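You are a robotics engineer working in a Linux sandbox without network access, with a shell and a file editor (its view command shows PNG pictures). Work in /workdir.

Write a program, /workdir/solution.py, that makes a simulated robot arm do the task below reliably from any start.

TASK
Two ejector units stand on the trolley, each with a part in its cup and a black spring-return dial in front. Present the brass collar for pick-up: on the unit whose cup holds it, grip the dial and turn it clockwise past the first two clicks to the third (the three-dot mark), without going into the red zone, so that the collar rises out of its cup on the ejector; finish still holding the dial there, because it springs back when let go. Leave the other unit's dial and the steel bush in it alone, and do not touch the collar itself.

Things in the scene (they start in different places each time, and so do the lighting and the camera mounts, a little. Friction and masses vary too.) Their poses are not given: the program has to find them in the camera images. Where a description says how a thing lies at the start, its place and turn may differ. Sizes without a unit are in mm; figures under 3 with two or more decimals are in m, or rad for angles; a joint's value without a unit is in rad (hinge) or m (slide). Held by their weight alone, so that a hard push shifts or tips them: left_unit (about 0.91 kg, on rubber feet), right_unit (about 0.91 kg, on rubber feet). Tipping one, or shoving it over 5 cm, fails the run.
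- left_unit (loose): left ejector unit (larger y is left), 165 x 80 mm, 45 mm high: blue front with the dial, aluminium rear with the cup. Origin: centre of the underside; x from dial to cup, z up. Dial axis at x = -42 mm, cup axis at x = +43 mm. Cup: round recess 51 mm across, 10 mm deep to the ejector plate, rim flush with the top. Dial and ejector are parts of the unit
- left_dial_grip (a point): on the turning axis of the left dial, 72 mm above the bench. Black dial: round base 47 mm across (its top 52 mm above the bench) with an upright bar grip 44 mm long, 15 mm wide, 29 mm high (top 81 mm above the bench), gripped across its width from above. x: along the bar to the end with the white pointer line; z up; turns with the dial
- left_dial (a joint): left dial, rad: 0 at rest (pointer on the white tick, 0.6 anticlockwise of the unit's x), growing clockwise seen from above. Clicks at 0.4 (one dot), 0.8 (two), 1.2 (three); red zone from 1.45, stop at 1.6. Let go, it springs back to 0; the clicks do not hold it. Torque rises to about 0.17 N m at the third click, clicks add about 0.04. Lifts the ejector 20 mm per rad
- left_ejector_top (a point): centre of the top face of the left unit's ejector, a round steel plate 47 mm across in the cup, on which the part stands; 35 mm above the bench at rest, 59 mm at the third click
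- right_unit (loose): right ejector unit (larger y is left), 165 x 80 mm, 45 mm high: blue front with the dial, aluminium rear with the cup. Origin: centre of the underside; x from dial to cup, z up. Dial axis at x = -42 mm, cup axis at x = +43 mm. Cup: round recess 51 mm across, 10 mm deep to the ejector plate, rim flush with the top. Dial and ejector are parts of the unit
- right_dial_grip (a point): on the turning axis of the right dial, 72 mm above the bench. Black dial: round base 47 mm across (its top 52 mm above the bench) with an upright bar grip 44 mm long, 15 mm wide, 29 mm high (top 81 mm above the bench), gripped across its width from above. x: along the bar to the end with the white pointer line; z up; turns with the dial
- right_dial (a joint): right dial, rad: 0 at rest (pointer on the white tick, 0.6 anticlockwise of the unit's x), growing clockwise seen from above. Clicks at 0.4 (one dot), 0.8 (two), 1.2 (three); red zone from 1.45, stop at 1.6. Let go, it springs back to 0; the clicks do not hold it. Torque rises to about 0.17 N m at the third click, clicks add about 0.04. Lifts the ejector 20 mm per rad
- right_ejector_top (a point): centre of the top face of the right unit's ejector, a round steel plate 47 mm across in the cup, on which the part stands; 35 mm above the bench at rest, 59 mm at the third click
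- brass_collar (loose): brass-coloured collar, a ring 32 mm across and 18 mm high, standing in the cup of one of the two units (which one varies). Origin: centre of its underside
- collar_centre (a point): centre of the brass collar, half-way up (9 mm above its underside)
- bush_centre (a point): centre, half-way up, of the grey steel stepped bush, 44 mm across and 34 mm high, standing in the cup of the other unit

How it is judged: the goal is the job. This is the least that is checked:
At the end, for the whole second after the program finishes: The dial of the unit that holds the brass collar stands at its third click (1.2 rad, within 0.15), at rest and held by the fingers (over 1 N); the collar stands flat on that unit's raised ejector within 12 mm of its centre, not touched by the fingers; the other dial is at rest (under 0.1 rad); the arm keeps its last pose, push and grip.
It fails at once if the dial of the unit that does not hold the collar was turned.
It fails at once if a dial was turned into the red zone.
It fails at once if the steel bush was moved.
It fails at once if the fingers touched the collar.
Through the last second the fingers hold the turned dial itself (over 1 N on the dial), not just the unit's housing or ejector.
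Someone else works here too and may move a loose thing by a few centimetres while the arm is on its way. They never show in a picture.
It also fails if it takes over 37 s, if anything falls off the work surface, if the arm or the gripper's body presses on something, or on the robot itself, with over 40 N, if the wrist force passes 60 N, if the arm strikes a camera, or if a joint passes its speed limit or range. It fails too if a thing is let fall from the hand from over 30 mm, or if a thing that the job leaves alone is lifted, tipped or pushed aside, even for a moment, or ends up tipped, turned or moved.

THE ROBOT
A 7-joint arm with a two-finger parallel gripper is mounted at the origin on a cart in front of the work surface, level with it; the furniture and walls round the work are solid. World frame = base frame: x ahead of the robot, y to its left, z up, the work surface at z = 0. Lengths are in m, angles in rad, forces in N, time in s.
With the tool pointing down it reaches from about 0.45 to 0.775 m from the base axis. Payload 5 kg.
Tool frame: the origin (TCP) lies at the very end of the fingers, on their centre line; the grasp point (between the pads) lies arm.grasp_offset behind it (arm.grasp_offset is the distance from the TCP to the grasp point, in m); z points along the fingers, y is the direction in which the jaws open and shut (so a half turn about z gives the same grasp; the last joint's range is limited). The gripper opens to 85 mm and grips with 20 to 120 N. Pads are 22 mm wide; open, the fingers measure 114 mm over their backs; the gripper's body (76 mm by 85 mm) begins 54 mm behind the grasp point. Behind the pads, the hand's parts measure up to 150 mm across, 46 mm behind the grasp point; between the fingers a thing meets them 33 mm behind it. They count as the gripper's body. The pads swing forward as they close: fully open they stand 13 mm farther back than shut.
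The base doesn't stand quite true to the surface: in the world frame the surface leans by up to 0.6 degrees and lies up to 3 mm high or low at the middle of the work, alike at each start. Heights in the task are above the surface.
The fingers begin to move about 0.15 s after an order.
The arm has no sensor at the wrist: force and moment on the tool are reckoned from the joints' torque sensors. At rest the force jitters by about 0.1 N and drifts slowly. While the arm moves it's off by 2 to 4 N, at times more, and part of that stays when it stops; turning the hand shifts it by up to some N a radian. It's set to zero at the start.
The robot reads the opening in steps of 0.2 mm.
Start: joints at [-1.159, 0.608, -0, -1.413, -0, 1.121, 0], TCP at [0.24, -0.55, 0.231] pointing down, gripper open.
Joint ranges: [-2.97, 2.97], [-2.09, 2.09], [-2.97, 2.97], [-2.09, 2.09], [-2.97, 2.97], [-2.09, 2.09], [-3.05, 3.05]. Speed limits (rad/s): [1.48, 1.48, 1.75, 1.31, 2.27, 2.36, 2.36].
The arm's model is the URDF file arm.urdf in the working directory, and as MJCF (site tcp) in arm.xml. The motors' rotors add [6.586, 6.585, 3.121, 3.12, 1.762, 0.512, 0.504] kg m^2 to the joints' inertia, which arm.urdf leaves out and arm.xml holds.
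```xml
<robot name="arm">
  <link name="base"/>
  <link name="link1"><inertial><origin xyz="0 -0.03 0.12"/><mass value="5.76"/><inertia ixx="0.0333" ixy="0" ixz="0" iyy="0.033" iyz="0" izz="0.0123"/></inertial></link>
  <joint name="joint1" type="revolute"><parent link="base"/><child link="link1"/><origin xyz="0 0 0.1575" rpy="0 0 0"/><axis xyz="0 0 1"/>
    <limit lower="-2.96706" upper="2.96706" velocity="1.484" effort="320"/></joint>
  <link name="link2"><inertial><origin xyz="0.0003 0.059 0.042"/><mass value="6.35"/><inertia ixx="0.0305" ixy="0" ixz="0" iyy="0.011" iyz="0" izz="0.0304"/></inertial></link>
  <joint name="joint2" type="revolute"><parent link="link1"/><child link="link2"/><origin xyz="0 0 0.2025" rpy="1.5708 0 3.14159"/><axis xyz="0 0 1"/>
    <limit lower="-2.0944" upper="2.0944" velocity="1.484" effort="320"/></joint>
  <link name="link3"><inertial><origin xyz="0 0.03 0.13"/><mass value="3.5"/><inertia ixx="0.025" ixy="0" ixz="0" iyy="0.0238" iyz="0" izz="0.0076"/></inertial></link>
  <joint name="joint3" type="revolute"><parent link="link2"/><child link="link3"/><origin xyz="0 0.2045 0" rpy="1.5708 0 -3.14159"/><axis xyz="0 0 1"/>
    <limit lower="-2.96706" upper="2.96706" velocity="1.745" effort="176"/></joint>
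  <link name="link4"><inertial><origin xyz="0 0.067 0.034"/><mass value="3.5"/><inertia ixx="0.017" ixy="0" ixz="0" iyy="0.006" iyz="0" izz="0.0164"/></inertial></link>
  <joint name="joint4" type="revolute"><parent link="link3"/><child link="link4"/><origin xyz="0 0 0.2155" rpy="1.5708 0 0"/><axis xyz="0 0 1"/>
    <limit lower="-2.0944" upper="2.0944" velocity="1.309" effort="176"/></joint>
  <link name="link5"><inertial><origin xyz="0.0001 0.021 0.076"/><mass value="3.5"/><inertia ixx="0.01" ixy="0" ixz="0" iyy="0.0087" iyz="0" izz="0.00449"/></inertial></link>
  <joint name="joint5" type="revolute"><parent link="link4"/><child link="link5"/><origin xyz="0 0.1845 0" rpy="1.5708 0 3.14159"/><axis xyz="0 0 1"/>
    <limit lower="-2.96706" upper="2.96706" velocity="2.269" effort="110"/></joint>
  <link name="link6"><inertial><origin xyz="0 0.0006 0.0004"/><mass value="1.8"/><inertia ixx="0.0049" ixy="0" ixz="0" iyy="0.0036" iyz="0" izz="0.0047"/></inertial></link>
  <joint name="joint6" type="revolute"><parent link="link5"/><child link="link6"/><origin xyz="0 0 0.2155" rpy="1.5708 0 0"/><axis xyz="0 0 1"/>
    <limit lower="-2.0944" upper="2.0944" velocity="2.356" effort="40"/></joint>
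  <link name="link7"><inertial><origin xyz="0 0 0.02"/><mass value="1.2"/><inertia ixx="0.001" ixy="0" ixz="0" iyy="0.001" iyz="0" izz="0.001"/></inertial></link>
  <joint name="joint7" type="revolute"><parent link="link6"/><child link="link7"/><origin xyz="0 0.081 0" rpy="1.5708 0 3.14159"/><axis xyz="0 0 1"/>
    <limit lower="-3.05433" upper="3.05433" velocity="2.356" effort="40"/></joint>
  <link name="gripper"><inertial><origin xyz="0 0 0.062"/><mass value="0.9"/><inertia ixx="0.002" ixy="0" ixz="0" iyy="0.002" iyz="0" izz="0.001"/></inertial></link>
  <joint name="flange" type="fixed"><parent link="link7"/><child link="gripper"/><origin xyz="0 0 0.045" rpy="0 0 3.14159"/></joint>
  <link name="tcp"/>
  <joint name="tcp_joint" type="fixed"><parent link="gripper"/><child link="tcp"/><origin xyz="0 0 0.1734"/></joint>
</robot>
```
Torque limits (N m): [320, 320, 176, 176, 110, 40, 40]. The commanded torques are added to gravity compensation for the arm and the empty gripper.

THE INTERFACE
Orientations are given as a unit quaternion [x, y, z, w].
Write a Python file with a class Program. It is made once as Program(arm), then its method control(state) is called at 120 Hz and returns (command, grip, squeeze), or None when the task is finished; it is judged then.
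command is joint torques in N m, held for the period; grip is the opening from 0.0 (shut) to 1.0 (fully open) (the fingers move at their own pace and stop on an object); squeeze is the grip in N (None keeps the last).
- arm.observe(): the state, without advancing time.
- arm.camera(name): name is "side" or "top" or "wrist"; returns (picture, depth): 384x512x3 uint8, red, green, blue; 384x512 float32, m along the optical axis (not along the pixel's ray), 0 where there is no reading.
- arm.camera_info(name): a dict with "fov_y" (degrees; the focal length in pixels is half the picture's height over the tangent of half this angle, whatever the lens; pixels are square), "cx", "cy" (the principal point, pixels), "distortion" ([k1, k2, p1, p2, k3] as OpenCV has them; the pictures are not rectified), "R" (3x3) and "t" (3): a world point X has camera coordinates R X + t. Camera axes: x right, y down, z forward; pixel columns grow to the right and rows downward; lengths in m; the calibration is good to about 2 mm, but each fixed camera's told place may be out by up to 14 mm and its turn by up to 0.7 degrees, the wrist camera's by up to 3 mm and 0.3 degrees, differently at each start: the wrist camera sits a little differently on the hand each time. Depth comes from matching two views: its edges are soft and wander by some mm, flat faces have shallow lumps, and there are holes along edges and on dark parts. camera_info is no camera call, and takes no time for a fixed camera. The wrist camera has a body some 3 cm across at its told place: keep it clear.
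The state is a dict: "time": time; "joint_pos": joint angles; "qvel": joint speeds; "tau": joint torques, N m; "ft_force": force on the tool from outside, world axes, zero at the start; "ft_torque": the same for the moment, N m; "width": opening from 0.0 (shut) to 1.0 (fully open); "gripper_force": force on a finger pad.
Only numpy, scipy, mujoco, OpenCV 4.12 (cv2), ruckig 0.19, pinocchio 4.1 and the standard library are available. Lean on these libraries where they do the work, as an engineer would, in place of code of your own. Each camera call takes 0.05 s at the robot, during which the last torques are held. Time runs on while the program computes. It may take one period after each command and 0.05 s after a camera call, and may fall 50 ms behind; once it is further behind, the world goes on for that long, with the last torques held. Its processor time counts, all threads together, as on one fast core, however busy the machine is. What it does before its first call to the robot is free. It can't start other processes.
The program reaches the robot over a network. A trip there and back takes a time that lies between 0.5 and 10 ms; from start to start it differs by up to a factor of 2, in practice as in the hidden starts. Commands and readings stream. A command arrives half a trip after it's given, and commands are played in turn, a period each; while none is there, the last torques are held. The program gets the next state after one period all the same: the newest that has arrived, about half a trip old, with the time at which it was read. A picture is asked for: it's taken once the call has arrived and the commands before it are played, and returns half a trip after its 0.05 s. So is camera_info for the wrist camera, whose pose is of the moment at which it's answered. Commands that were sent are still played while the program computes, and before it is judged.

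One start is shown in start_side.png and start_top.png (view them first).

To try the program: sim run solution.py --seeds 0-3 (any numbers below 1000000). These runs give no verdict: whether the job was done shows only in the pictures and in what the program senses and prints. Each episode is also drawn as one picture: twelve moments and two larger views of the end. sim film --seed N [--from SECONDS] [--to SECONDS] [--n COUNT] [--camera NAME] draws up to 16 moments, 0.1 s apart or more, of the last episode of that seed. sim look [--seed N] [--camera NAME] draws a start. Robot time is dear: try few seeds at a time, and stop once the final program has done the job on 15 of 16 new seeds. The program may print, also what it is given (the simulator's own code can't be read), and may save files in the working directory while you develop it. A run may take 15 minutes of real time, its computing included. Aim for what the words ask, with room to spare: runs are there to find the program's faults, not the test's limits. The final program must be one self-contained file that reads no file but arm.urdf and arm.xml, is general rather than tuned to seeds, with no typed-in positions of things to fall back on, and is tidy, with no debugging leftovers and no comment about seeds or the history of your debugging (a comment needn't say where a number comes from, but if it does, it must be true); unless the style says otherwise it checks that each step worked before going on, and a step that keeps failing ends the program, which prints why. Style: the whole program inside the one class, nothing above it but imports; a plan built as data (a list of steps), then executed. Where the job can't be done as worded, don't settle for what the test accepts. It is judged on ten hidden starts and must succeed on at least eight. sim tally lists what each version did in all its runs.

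View /workdir/start_side.png

View /workdir/start_top.png

```bash
cd /workdir; ls -la; cat arm.xml; sim --help; nproc
```

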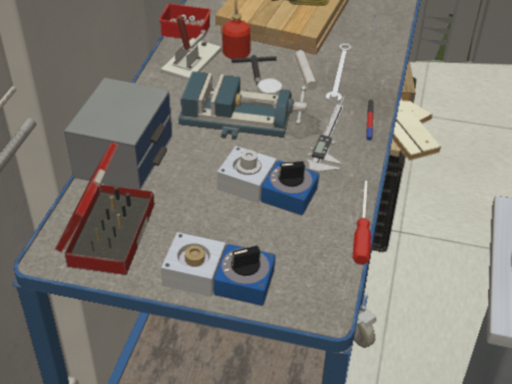

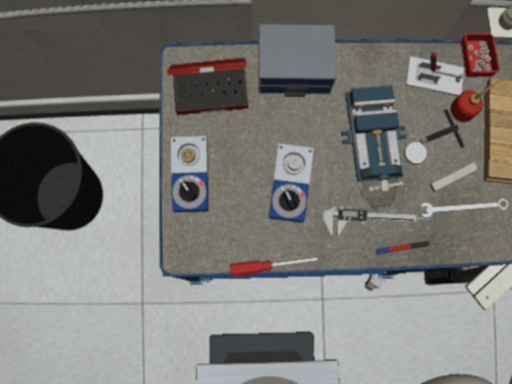

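```text
total 548
drwxr-xr-x  3 agent agent   4096 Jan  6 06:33 .
drwxr-xr-x 23 root  root    4096 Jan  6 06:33 ..
-rw-r--r--  1 agent agent   3293 Jan  1  1970 arm.urdf
-rw-r--r--  1 agent agent   2247 Jan  1  1970 arm.xml
drwxr-xr-x  2 agent agent   4096 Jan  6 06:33 pics
-rw-r--r--  1 agent agent 261336 Jan  1  1970 start_side.png
-rw-r--r--  1 agent agent 278242 Jan  1  1970 start_top.png
<mujoco model="arm">
  <compiler angle="radian" eulerseq="XYZ"/>
  <worldbody>
    <body name="link1" pos="0 0 0.1575" euler="0 0 0">
      <joint name="joint1" axis="0 0 1" range="-2.96706 2.96706" armature="6.59"/>
      <inertial pos="0 -0.03 0.12" mass="5.76" fullinertia="0.0333 0.033 0.0123 0 0 0"/>
      <body name="link2" pos="0 0 0.2025" euler="1.5708 0 3.14159">
        <joint name="joint2" axis="0 0 1" range="-2.0944 2.0944" armature="6.58"/>
        <inertial pos="0.0003 0.059 0.042" mass="6.35" fullinertia="0.0305 0.011 0.0304 0 0 0"/>
        <body name="link3" pos="0 0.2045 0" euler="1.5708 0 -3.14159">
          <joint name="joint3" axis="0 0 1" range="-2.96706 2.96706" armature="3.12"/>
          <inertial pos="0 0.03 0.13" mass="3.5" fullinertia="0.025 0.0238 0.0076 0 0 0"/>
          <body name="link4" pos="0 0 0.2155" euler="1.5708 0 0">
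            <joint name="joint4" axis="0 0 1" range="-2.0944 2.0944" armature="3.12"/>
            <inertial pos="0 0.067 0.034" mass="3.5" fullinertia="0.017 0.006 0.0164 0 0 0"/>
            <body name="link5" pos="0 0.1845 0" euler="1.5708 0 3.14159">
              <joint name="joint5" axis="0 0 1" range="-2.96706 2.96706" armature="1.76"/>
              <inertial pos="0.0001 0.021 0.076" mass="3.5" fullinertia="0.01 0.0087 0.00449 0 0 0"/>
              <body name="link6" pos="0 0 0.2155" euler="1.5708 0 0">
                <joint name="joint6" axis="0 0 1" range="-2.0944 2.0944" armature="0.512"/>
                <inertial pos="0 0.0006 0.0004" mass="1.8" fullinertia="0.0049 0.0036 0.0047 0 0 0"/>
                <body name="link7" pos="0 0.081 0" euler="1.5708 0 3.14159">
                  <joint name="joint7" axis="0 0 1" range="-3.05433 3.05433" armature="0.504"/>
                  <inertial pos="0 0 0.02" mass="1.2" fullinertia="0.001 0.001 0.001 0 0 0"/>
                  <body name="gripper" pos="0 0 0.045" euler="0 0 3.14159">
                    <inertial pos="0 0 0.062" mass="0.9" diaginertia="0.002 0.002 0.001"/>
                    <site name="tcp" pos="0 0 0.1734"/>
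                  </body>
                </body>
              </body>
            </body>
          </body>
        </body>
      </body>
    </body>
  </worldbody>
</mujoco>usage: sim [-h] {run,look,film,tally} ...

positional arguments:
  {run,look,film,tally}

options:
  -h, --help            show this help message and exit
4
```

```bash
cd /workdir; for c in run look film tally; do sim $c --help; done; for s in 1 2 3 4; do sim look --seed $s --camera top; done; sim look --seed 1 --camera wrist; ls pics
```

```text
usage: sim run [-h] [--seeds SEEDS] [--film] program

positional arguments:
  program

options:
  -h, --help     show this help message and exit
  --seeds SEEDS
  --film
usage: sim look [-h] [--seed SEED] [--camera CAMERA]

options:
  -h, --help       show this help message and exit
  --seed SEED
  --camera CAMERA
usage: sim film [-h] [--seed SEED] [--from START] [--to STOP] [--n N]
                [--camera CAMERA]

options:
  -h, --help       show this help message and exit
  --seed SEED
  --from START
  --to STOP
  --n N
  --camera CAMERA
usage: sim tally [-h] [program]

positional arguments:
  program

options:
  -h, --help  show this help message and exit
picture: /workdir/pics/look_1.png
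picture: /workdir/pics/look_2.png
picture: /workdir/pics/look_3.png
picture: /workdir/pics/look_4.png
picture: /workdir/pics/look_5.png
look_1.png
look_2.png
look_3.png
look_4.png
look_5.png
```

```bash
cd /workdir; python -c "
import cv2,numpy as np
a=[cv2.imread(f'pics/look_{i}.png') for i in range(1,6)]
print([x.shape for x in a])
a.append(a[0]*0)
cv2.imwrite('m.png',np.vstack([np.hstack(a[:3]),np.hstack(a[3:])]))"
```

View /workdir/m.png

```text
[(384, 512, 3), (384, 512, 3), (384, 512, 3), (384, 512, 3), (384, 512, 3)]
```

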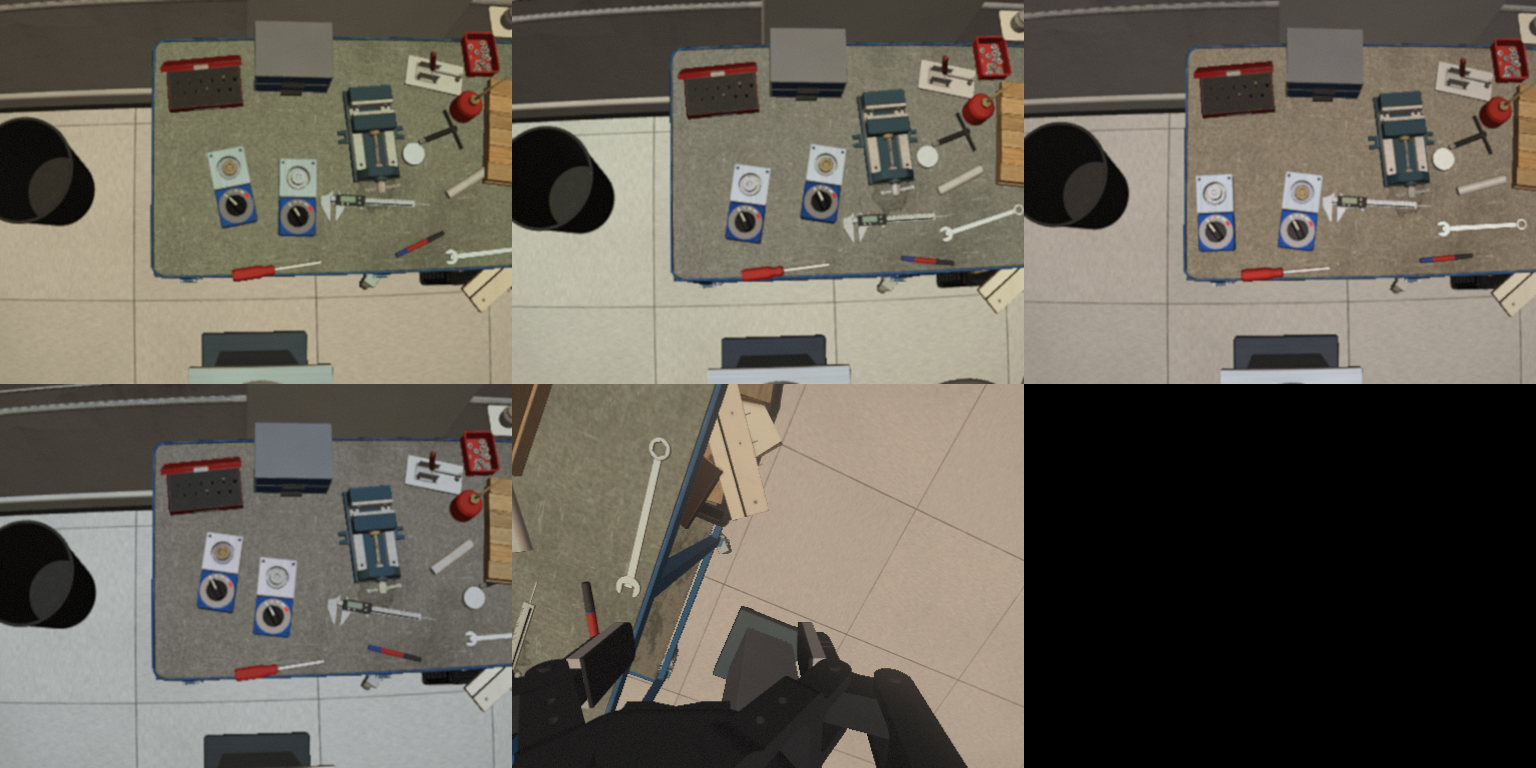

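```bash
cd /workdir; mkdir -p dev; cat > probe0.py <<'E'
import numpy as np, pickle, time, os
class Program:
    def __init__(s, arm):
        s.arm=arm
        print(arm.grasp_offset, [a for a in dir(arm) if not a.startswith('_')])
        d={'state':arm.observe()}
        print(d['state'])
        for n in ('top','side','wrist'):
            i=arm.camera_info(n); print(n,i, -np.array(i['R']).T@i['t'])
            d[n]=(arm.camera(n),i)
        k=len(os.listdir('/workdir/dev'))
        pickle.dump(d,open(f'/workdir/dev/p0_{k}.pkl','wb'))
    def control(s,st):
        print(st); return None
E
sim run probe0.py --seeds 1; ls dev
```

```text
seed 1: ran (1.46 s)
  peaks (forces smoothed over 0.04 s; joint_speed as a share of its limit): {'wrist_N': 0.4, 'joint_speed': 0.01}
  printed:
    0.0187 ['MotionError', 'camera', 'camera_info', 'grasp_offset', 'observe']
    {'time': 0.0, 'joint_pos': array([-1.15899149e+00,  6.08359393e-01,  1.68865901e-05, -1.41362937e+00,
            2.81438192e-05,  1.12061583e+00, -1.31035870e-05]), 'qvel': array([-1.12903646e-03, -6.00095295e-05,  1.41479403e-03,  1.09203867e-03,
            7.85321524e-04,  1.02496524e-03,  5.76035790e-04]), 'tau': array([-3.49942757e-01, -5.80890499e+01, -6.08954861e-01,  2.39659795e+01,
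           -6.29589084e-01,  1.13560558e-02,  3.12024837e-02]), 'ft_force': array([0., 0., 0.]), 'ft_torque': array([ 0.00386193, -0.00883593,  0.0026142 ]), 'gripper_force': 0.0, 'width': 1.0004918032786885}
    top {'fov_y': 34.68273024180603, 'cx': 247.07924806042752, 'cy': 187.03278294882148, 'distortion': array([-0.23693604,  0.        ,  0.        ,  0.        ,  0.        ]), 'R': array([[-0.01878606, -0.99980431, -0.00619878],
           [-0.98713643,  0.01953186, -0.15868262],
           [ 0.15877264,  0.00313802, -0.98731018]]), 't': array([0.04859821, 0.53013988, 1.28824628])} [0.31969509 0.03419153 1.35632391]
    side {'fov_y': 27.622540188906296, 'cx': 261.1456668436511, 'cy': 199.3987872763749, 'distortion': array([0.15476781, 0.        , 0.        , 0.        , 0.        ]), 'R': array([[-0.98179367, -0.18980743, -0.00737012],
           [-0.12410919,  0.67037102, -0.73157338],
           [ 0.14379878, -0.71733942, -0.68172287]]), 't': array([0.53246503, 0.10636157, 1.32287821])} [0.34574297 0.97871679 0.98357196]
    wrist {'fov_y': 70.71497920911503, 'cx': 254.26347758935137, 'cy': 194.47090103461585, 'distortion': array([0.00493735, 0.        , 0.        , 0.        , 0.        ]), 'R': array([[-9.16480607e-01, -4.00078307e-01, -8.02874248e-04],
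           [-3.86495021e-01,  8.84842596e-01,  2.60144536e-01],
           [-1.03367768e-01,  2.38727729e-01, -9.65569353e-01]]), 't': array([-0.02474611,  0.54567857,  0.53375797])} [ 0.24339609 -0.62016286  0.37340517]
    {'time': 0.1583, 'joint_pos': array([-1.15902101e+00,  6.08342154e-01, -1.05078761e-06, -1.41357962e+00,
            7.05763780e-06,  1.12062304e+00, -1.51627133e-05]), 'qvel': array([ 0.00063449,  0.00058626, -0.00050373,  0.00056894, -0.00051265,
           -0.00070611, -0.0005905 ]), 'tau': array([-2.25211662e-01, -5.81000760e+01, -6.24113821e-01,  2.39529840e+01,
           -6.54909062e-01, -1.20868074e-02, -4.56154487e-02]), 'ft_force': array([-0.14799791,  0.0405578 , -0.00076819]), 'ft_torque': array([ 0.0040084 , -0.0049946 , -0.00555389]), 'gripper_force': 0.0, 'width': 1.0004918032786885}
1 run
p0_0.pkl
```

```bash
cd /workdir; cat > v0.py <<'E'
import pickle,numpy as np,cv2,mujoco
np.set_printoptions(precision=4,suppress=True)
d=pickle.load(open('dev/p0_0.pkl','rb'))
m=mujoco.MjModel.from_xml_path('arm.xml');D=mujoco.MjData(m);D.qpos[:]=d['state']['joint_pos'];mujoco.mj_forward(m,D)
R=D.site_xmat[0].reshape(3,3);p=D.site_xpos[0];print(R,p)
i=d['wrist'][1];print(R.T@i['R'].T,R.T@(-i['R'].T@i['t']-p))
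rows=[]
for n in('top','side','wrist'):
    (im,z),i=d[n];f=192/np.tan(np.radians(i['fov_y'])/2)
    K=np.array([[f,0,i['cx']],[0,f,i['cy']],[0,0,1]])
    uv=np.stack(np.meshgrid(np.arange(512.),np.arange(384.)),-1).reshape(-1,1,2)
    r=cv2.undistortPoints(uv,K,i['distortion']).reshape(384,512,2)
    P=(np.dstack([r*z[...,None],z])-i['t'])@i['R']
    h=cv2.applyColorMap(np.clip((P[...,2]+.02)/.12*255,0,255).astype('u1'),cv2.COLORMAP_JET);h[z==0]=0
    rows.append(np.vstack([im[...,::-1],h]))
    if n=='top':print(P[200,234],P[215,297],P[165,229])
cv2.imwrite('m.png',np.hstack(rows))
E
python v0.py
```

View /workdir/m.png

```text
[[ 0.4003 -0.9164 -0.0004]
 [-0.9164 -0.4003  0.0009]
 [-0.001  -0.     -1.    ]] [ 0.2401 -0.5496  0.2308]
[[-0.0002 -0.9658 -0.2592]
 [ 1.     -0.     -0.0008]
 [ 0.0008 -0.2592  0.9658]] [ 0.0659  0.0252 -0.1426]
[0.5001 0.0666 0.0645] [ 0.4653 -0.0661  0.0653] [0.5801 0.0768 0.0436]
```

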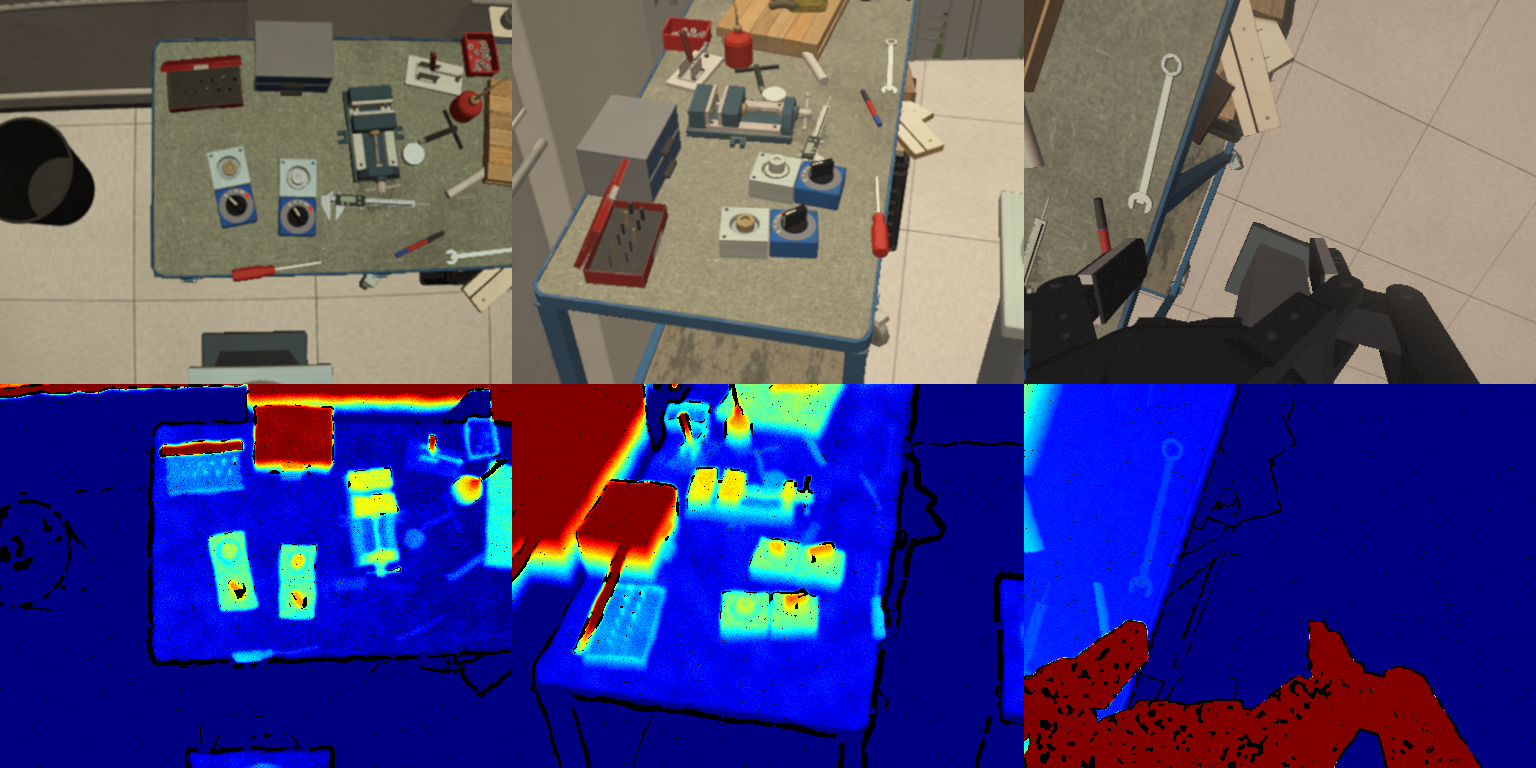

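```bash
cd /workdir; cat > probe1.py <<'E'
import numpy as np, pickle, os, cv2, mujoco, ruckig
from scipy.spatial.transform import Rotation
class Program:
    DT=1/120
    def __init__(s, arm):
        s.arm=arm
        s.m=mujoco.MjModel.from_xml_path('arm.xml'); s.d=mujoco.MjData(s.m)
        s.st=arm.observe(); s.q=s.st['joint_pos'].copy(); s.v=np.zeros(7); s.a=np.zeros(7); s.I=np.zeros(7)
        p,R=s.fk(s.q); s.pose=np.r_[p,np.arctan2(R[1,0],R[0,0])]
        s.grip=1.; s.log=[]; s.pics=[]; s.g=s.run()
    def fk(s,q):
        s.d.qpos[:]=q; mujoco.mj_kinematics(s.m,s.d); mujoco.mj_comPos(s.m,s.d)
        return s.d.site_xpos[0].copy(), s.d.site_xmat[0].reshape(3,3).copy()
    def ik(s,pose):
        q=s.q.copy(); Rd=Rotation.from_euler('xz',[np.pi,pose[3]]).as_matrix(); J=np.zeros((6,7)); k=[0,1,3,4,5,6]
        for _ in range(2):
            p,R=s.fk(q); mujoco.mj_jacSite(s.m,s.d,J[:3],J[3:],0)
            q[k]+=np.linalg.solve(J[:,k],np.r_[pose[:3]-p,cv2.Rodrigues(Rd@R.T)[0].ravel()])
        return q
    def move(s,goal):
        pol=lambda p:[np.hypot(p[0],p[1]),np.arctan2(p[1],p[0]),p[2],p[3]]
        i=ruckig.InputParameter(4); i.current_position=pol(s.pose); i.target_position=pol(goal)
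        i.max_velocity=[.25,.7,.15,1.]; i.max_acceleration=[.6,1.2,.5,2.]; i.max_jerk=[3,6,3,10]; i.synchronization=ruckig.Synchronization.Phase
        T=ruckig.Trajectory(4); ruckig.Ruckig(4).calculate(i,T)
        for t in np.arange(0,T.duration+.4,s.DT):
            r,a,z,y=T.at_time(min(t,T.duration))[0]; s.pose=np.array([r*np.cos(a),r*np.sin(a),z,y])
            q=s.ik(s.pose); v=(q-s.q)/s.DT if t>0 else 0*q; s.a=(v-s.v)/s.DT; s.v=v; s.q=q
            yield
    def snap(s,n):
        i=s.arm.camera_info(n); r=s.arm.camera(n); s.pics.append((n,r,i,s.st,s.pose.copy())); return r,i
    def run(s):
        (im,z),i=s.snap('top')
        for _ in range(20): yield
        f=192/np.tan(np.radians(i['fov_y'])/2);K=np.array([[f,0,i['cx']],[0,f,i['cy']],[0,0,1]])
        c=im.astype(float); b=(c[...,2]>1.6*c[...,0])&(c[...,2]>1.3*c[...,1])&(c[...,2]>50)&(z>0)
        v,u=np.nonzero(b); r=cv2.undistortPoints(np.c_[u,v].astype(float)[:,None],K,i['distortion'])[:,0]
        P=(np.c_[r*z[b][:,None],z[b]]-i['t'])@i['R']
        k=(P[:,2]>.025)&(P[:,2]<.07)&(P[:,0]<.65)&(P[:,0]>.4)&(P[:,1]>-.25); P=P[k]
        mid=(np.percentile(P[:,1],3)+np.percentile(P[:,1],97))/2
        cs=[np.median(P[P[:,1]>mid],0),np.median(P[P[:,1]<mid],0)]; print(cs)
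        for c in cs:
            for z,y in ((.2,0),(.13,0),(.13,.6),(.105,.6),(.13,-.6),(.2,0))[:6 if c is cs[0] else 4]:
                yield from s.move([c[0],c[1],z,y]); s.snap('wrist')
        pickle.dump((s.pics,s.log),open(f'/workdir/dev/p1_{len(os.listdir("/workdir/dev"))}.pkl','wb'))
    def control(s,st):
        s.st=st
        if next(s.g,1): return None
        s.d.qpos[:]=st['joint_pos']; s.d.qvel[:]=s.v; s.m.opt.gravity[:]=0; mujoco.mj_forward(s.m,s.d)
        e=s.q-st['joint_pos']; w=22
        s.I+=e*s.DT*w*w*4
        acc=s.a+w*w*e+1.6*w*(s.v-st['qvel'])+s.I
        tau=np.zeros(7); mujoco.mj_mulM(s.m,s.d,tau,acc); tau+=s.d.qfrc_bias
        s.log.append(np.r_[st['time'],e,tau,st['ft_force'],st['ft_torque'],s.fk(st['joint_pos'])[0]-s.pose[:3]])
        return tau,s.grip,None
E
sim run probe1.py --seeds 1; ls dev; python -c "import matplotlib"
```

```text
seed 1: ran (18.87 s)
  peaks (forces smoothed over 0.04 s; joint_speed as a share of its limit): {'wrist_N': 1.53, 'joint_speed': 0.47}
  printed:
    [array([0.47401931, 0.06324645, 0.03395583]), array([ 0.49392926, -0.0566225 ,  0.03261205])]
seed 1 drawn, picture: /workdir/pics/film_2_1.png
1 run
p0_0.pkl
p1_1.pkl
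Traceback (most recent call last):
  File "<string>", line 1, in <module>
    import matplotlib
ModuleNotFoundError: No module named 'matplotlib'
```

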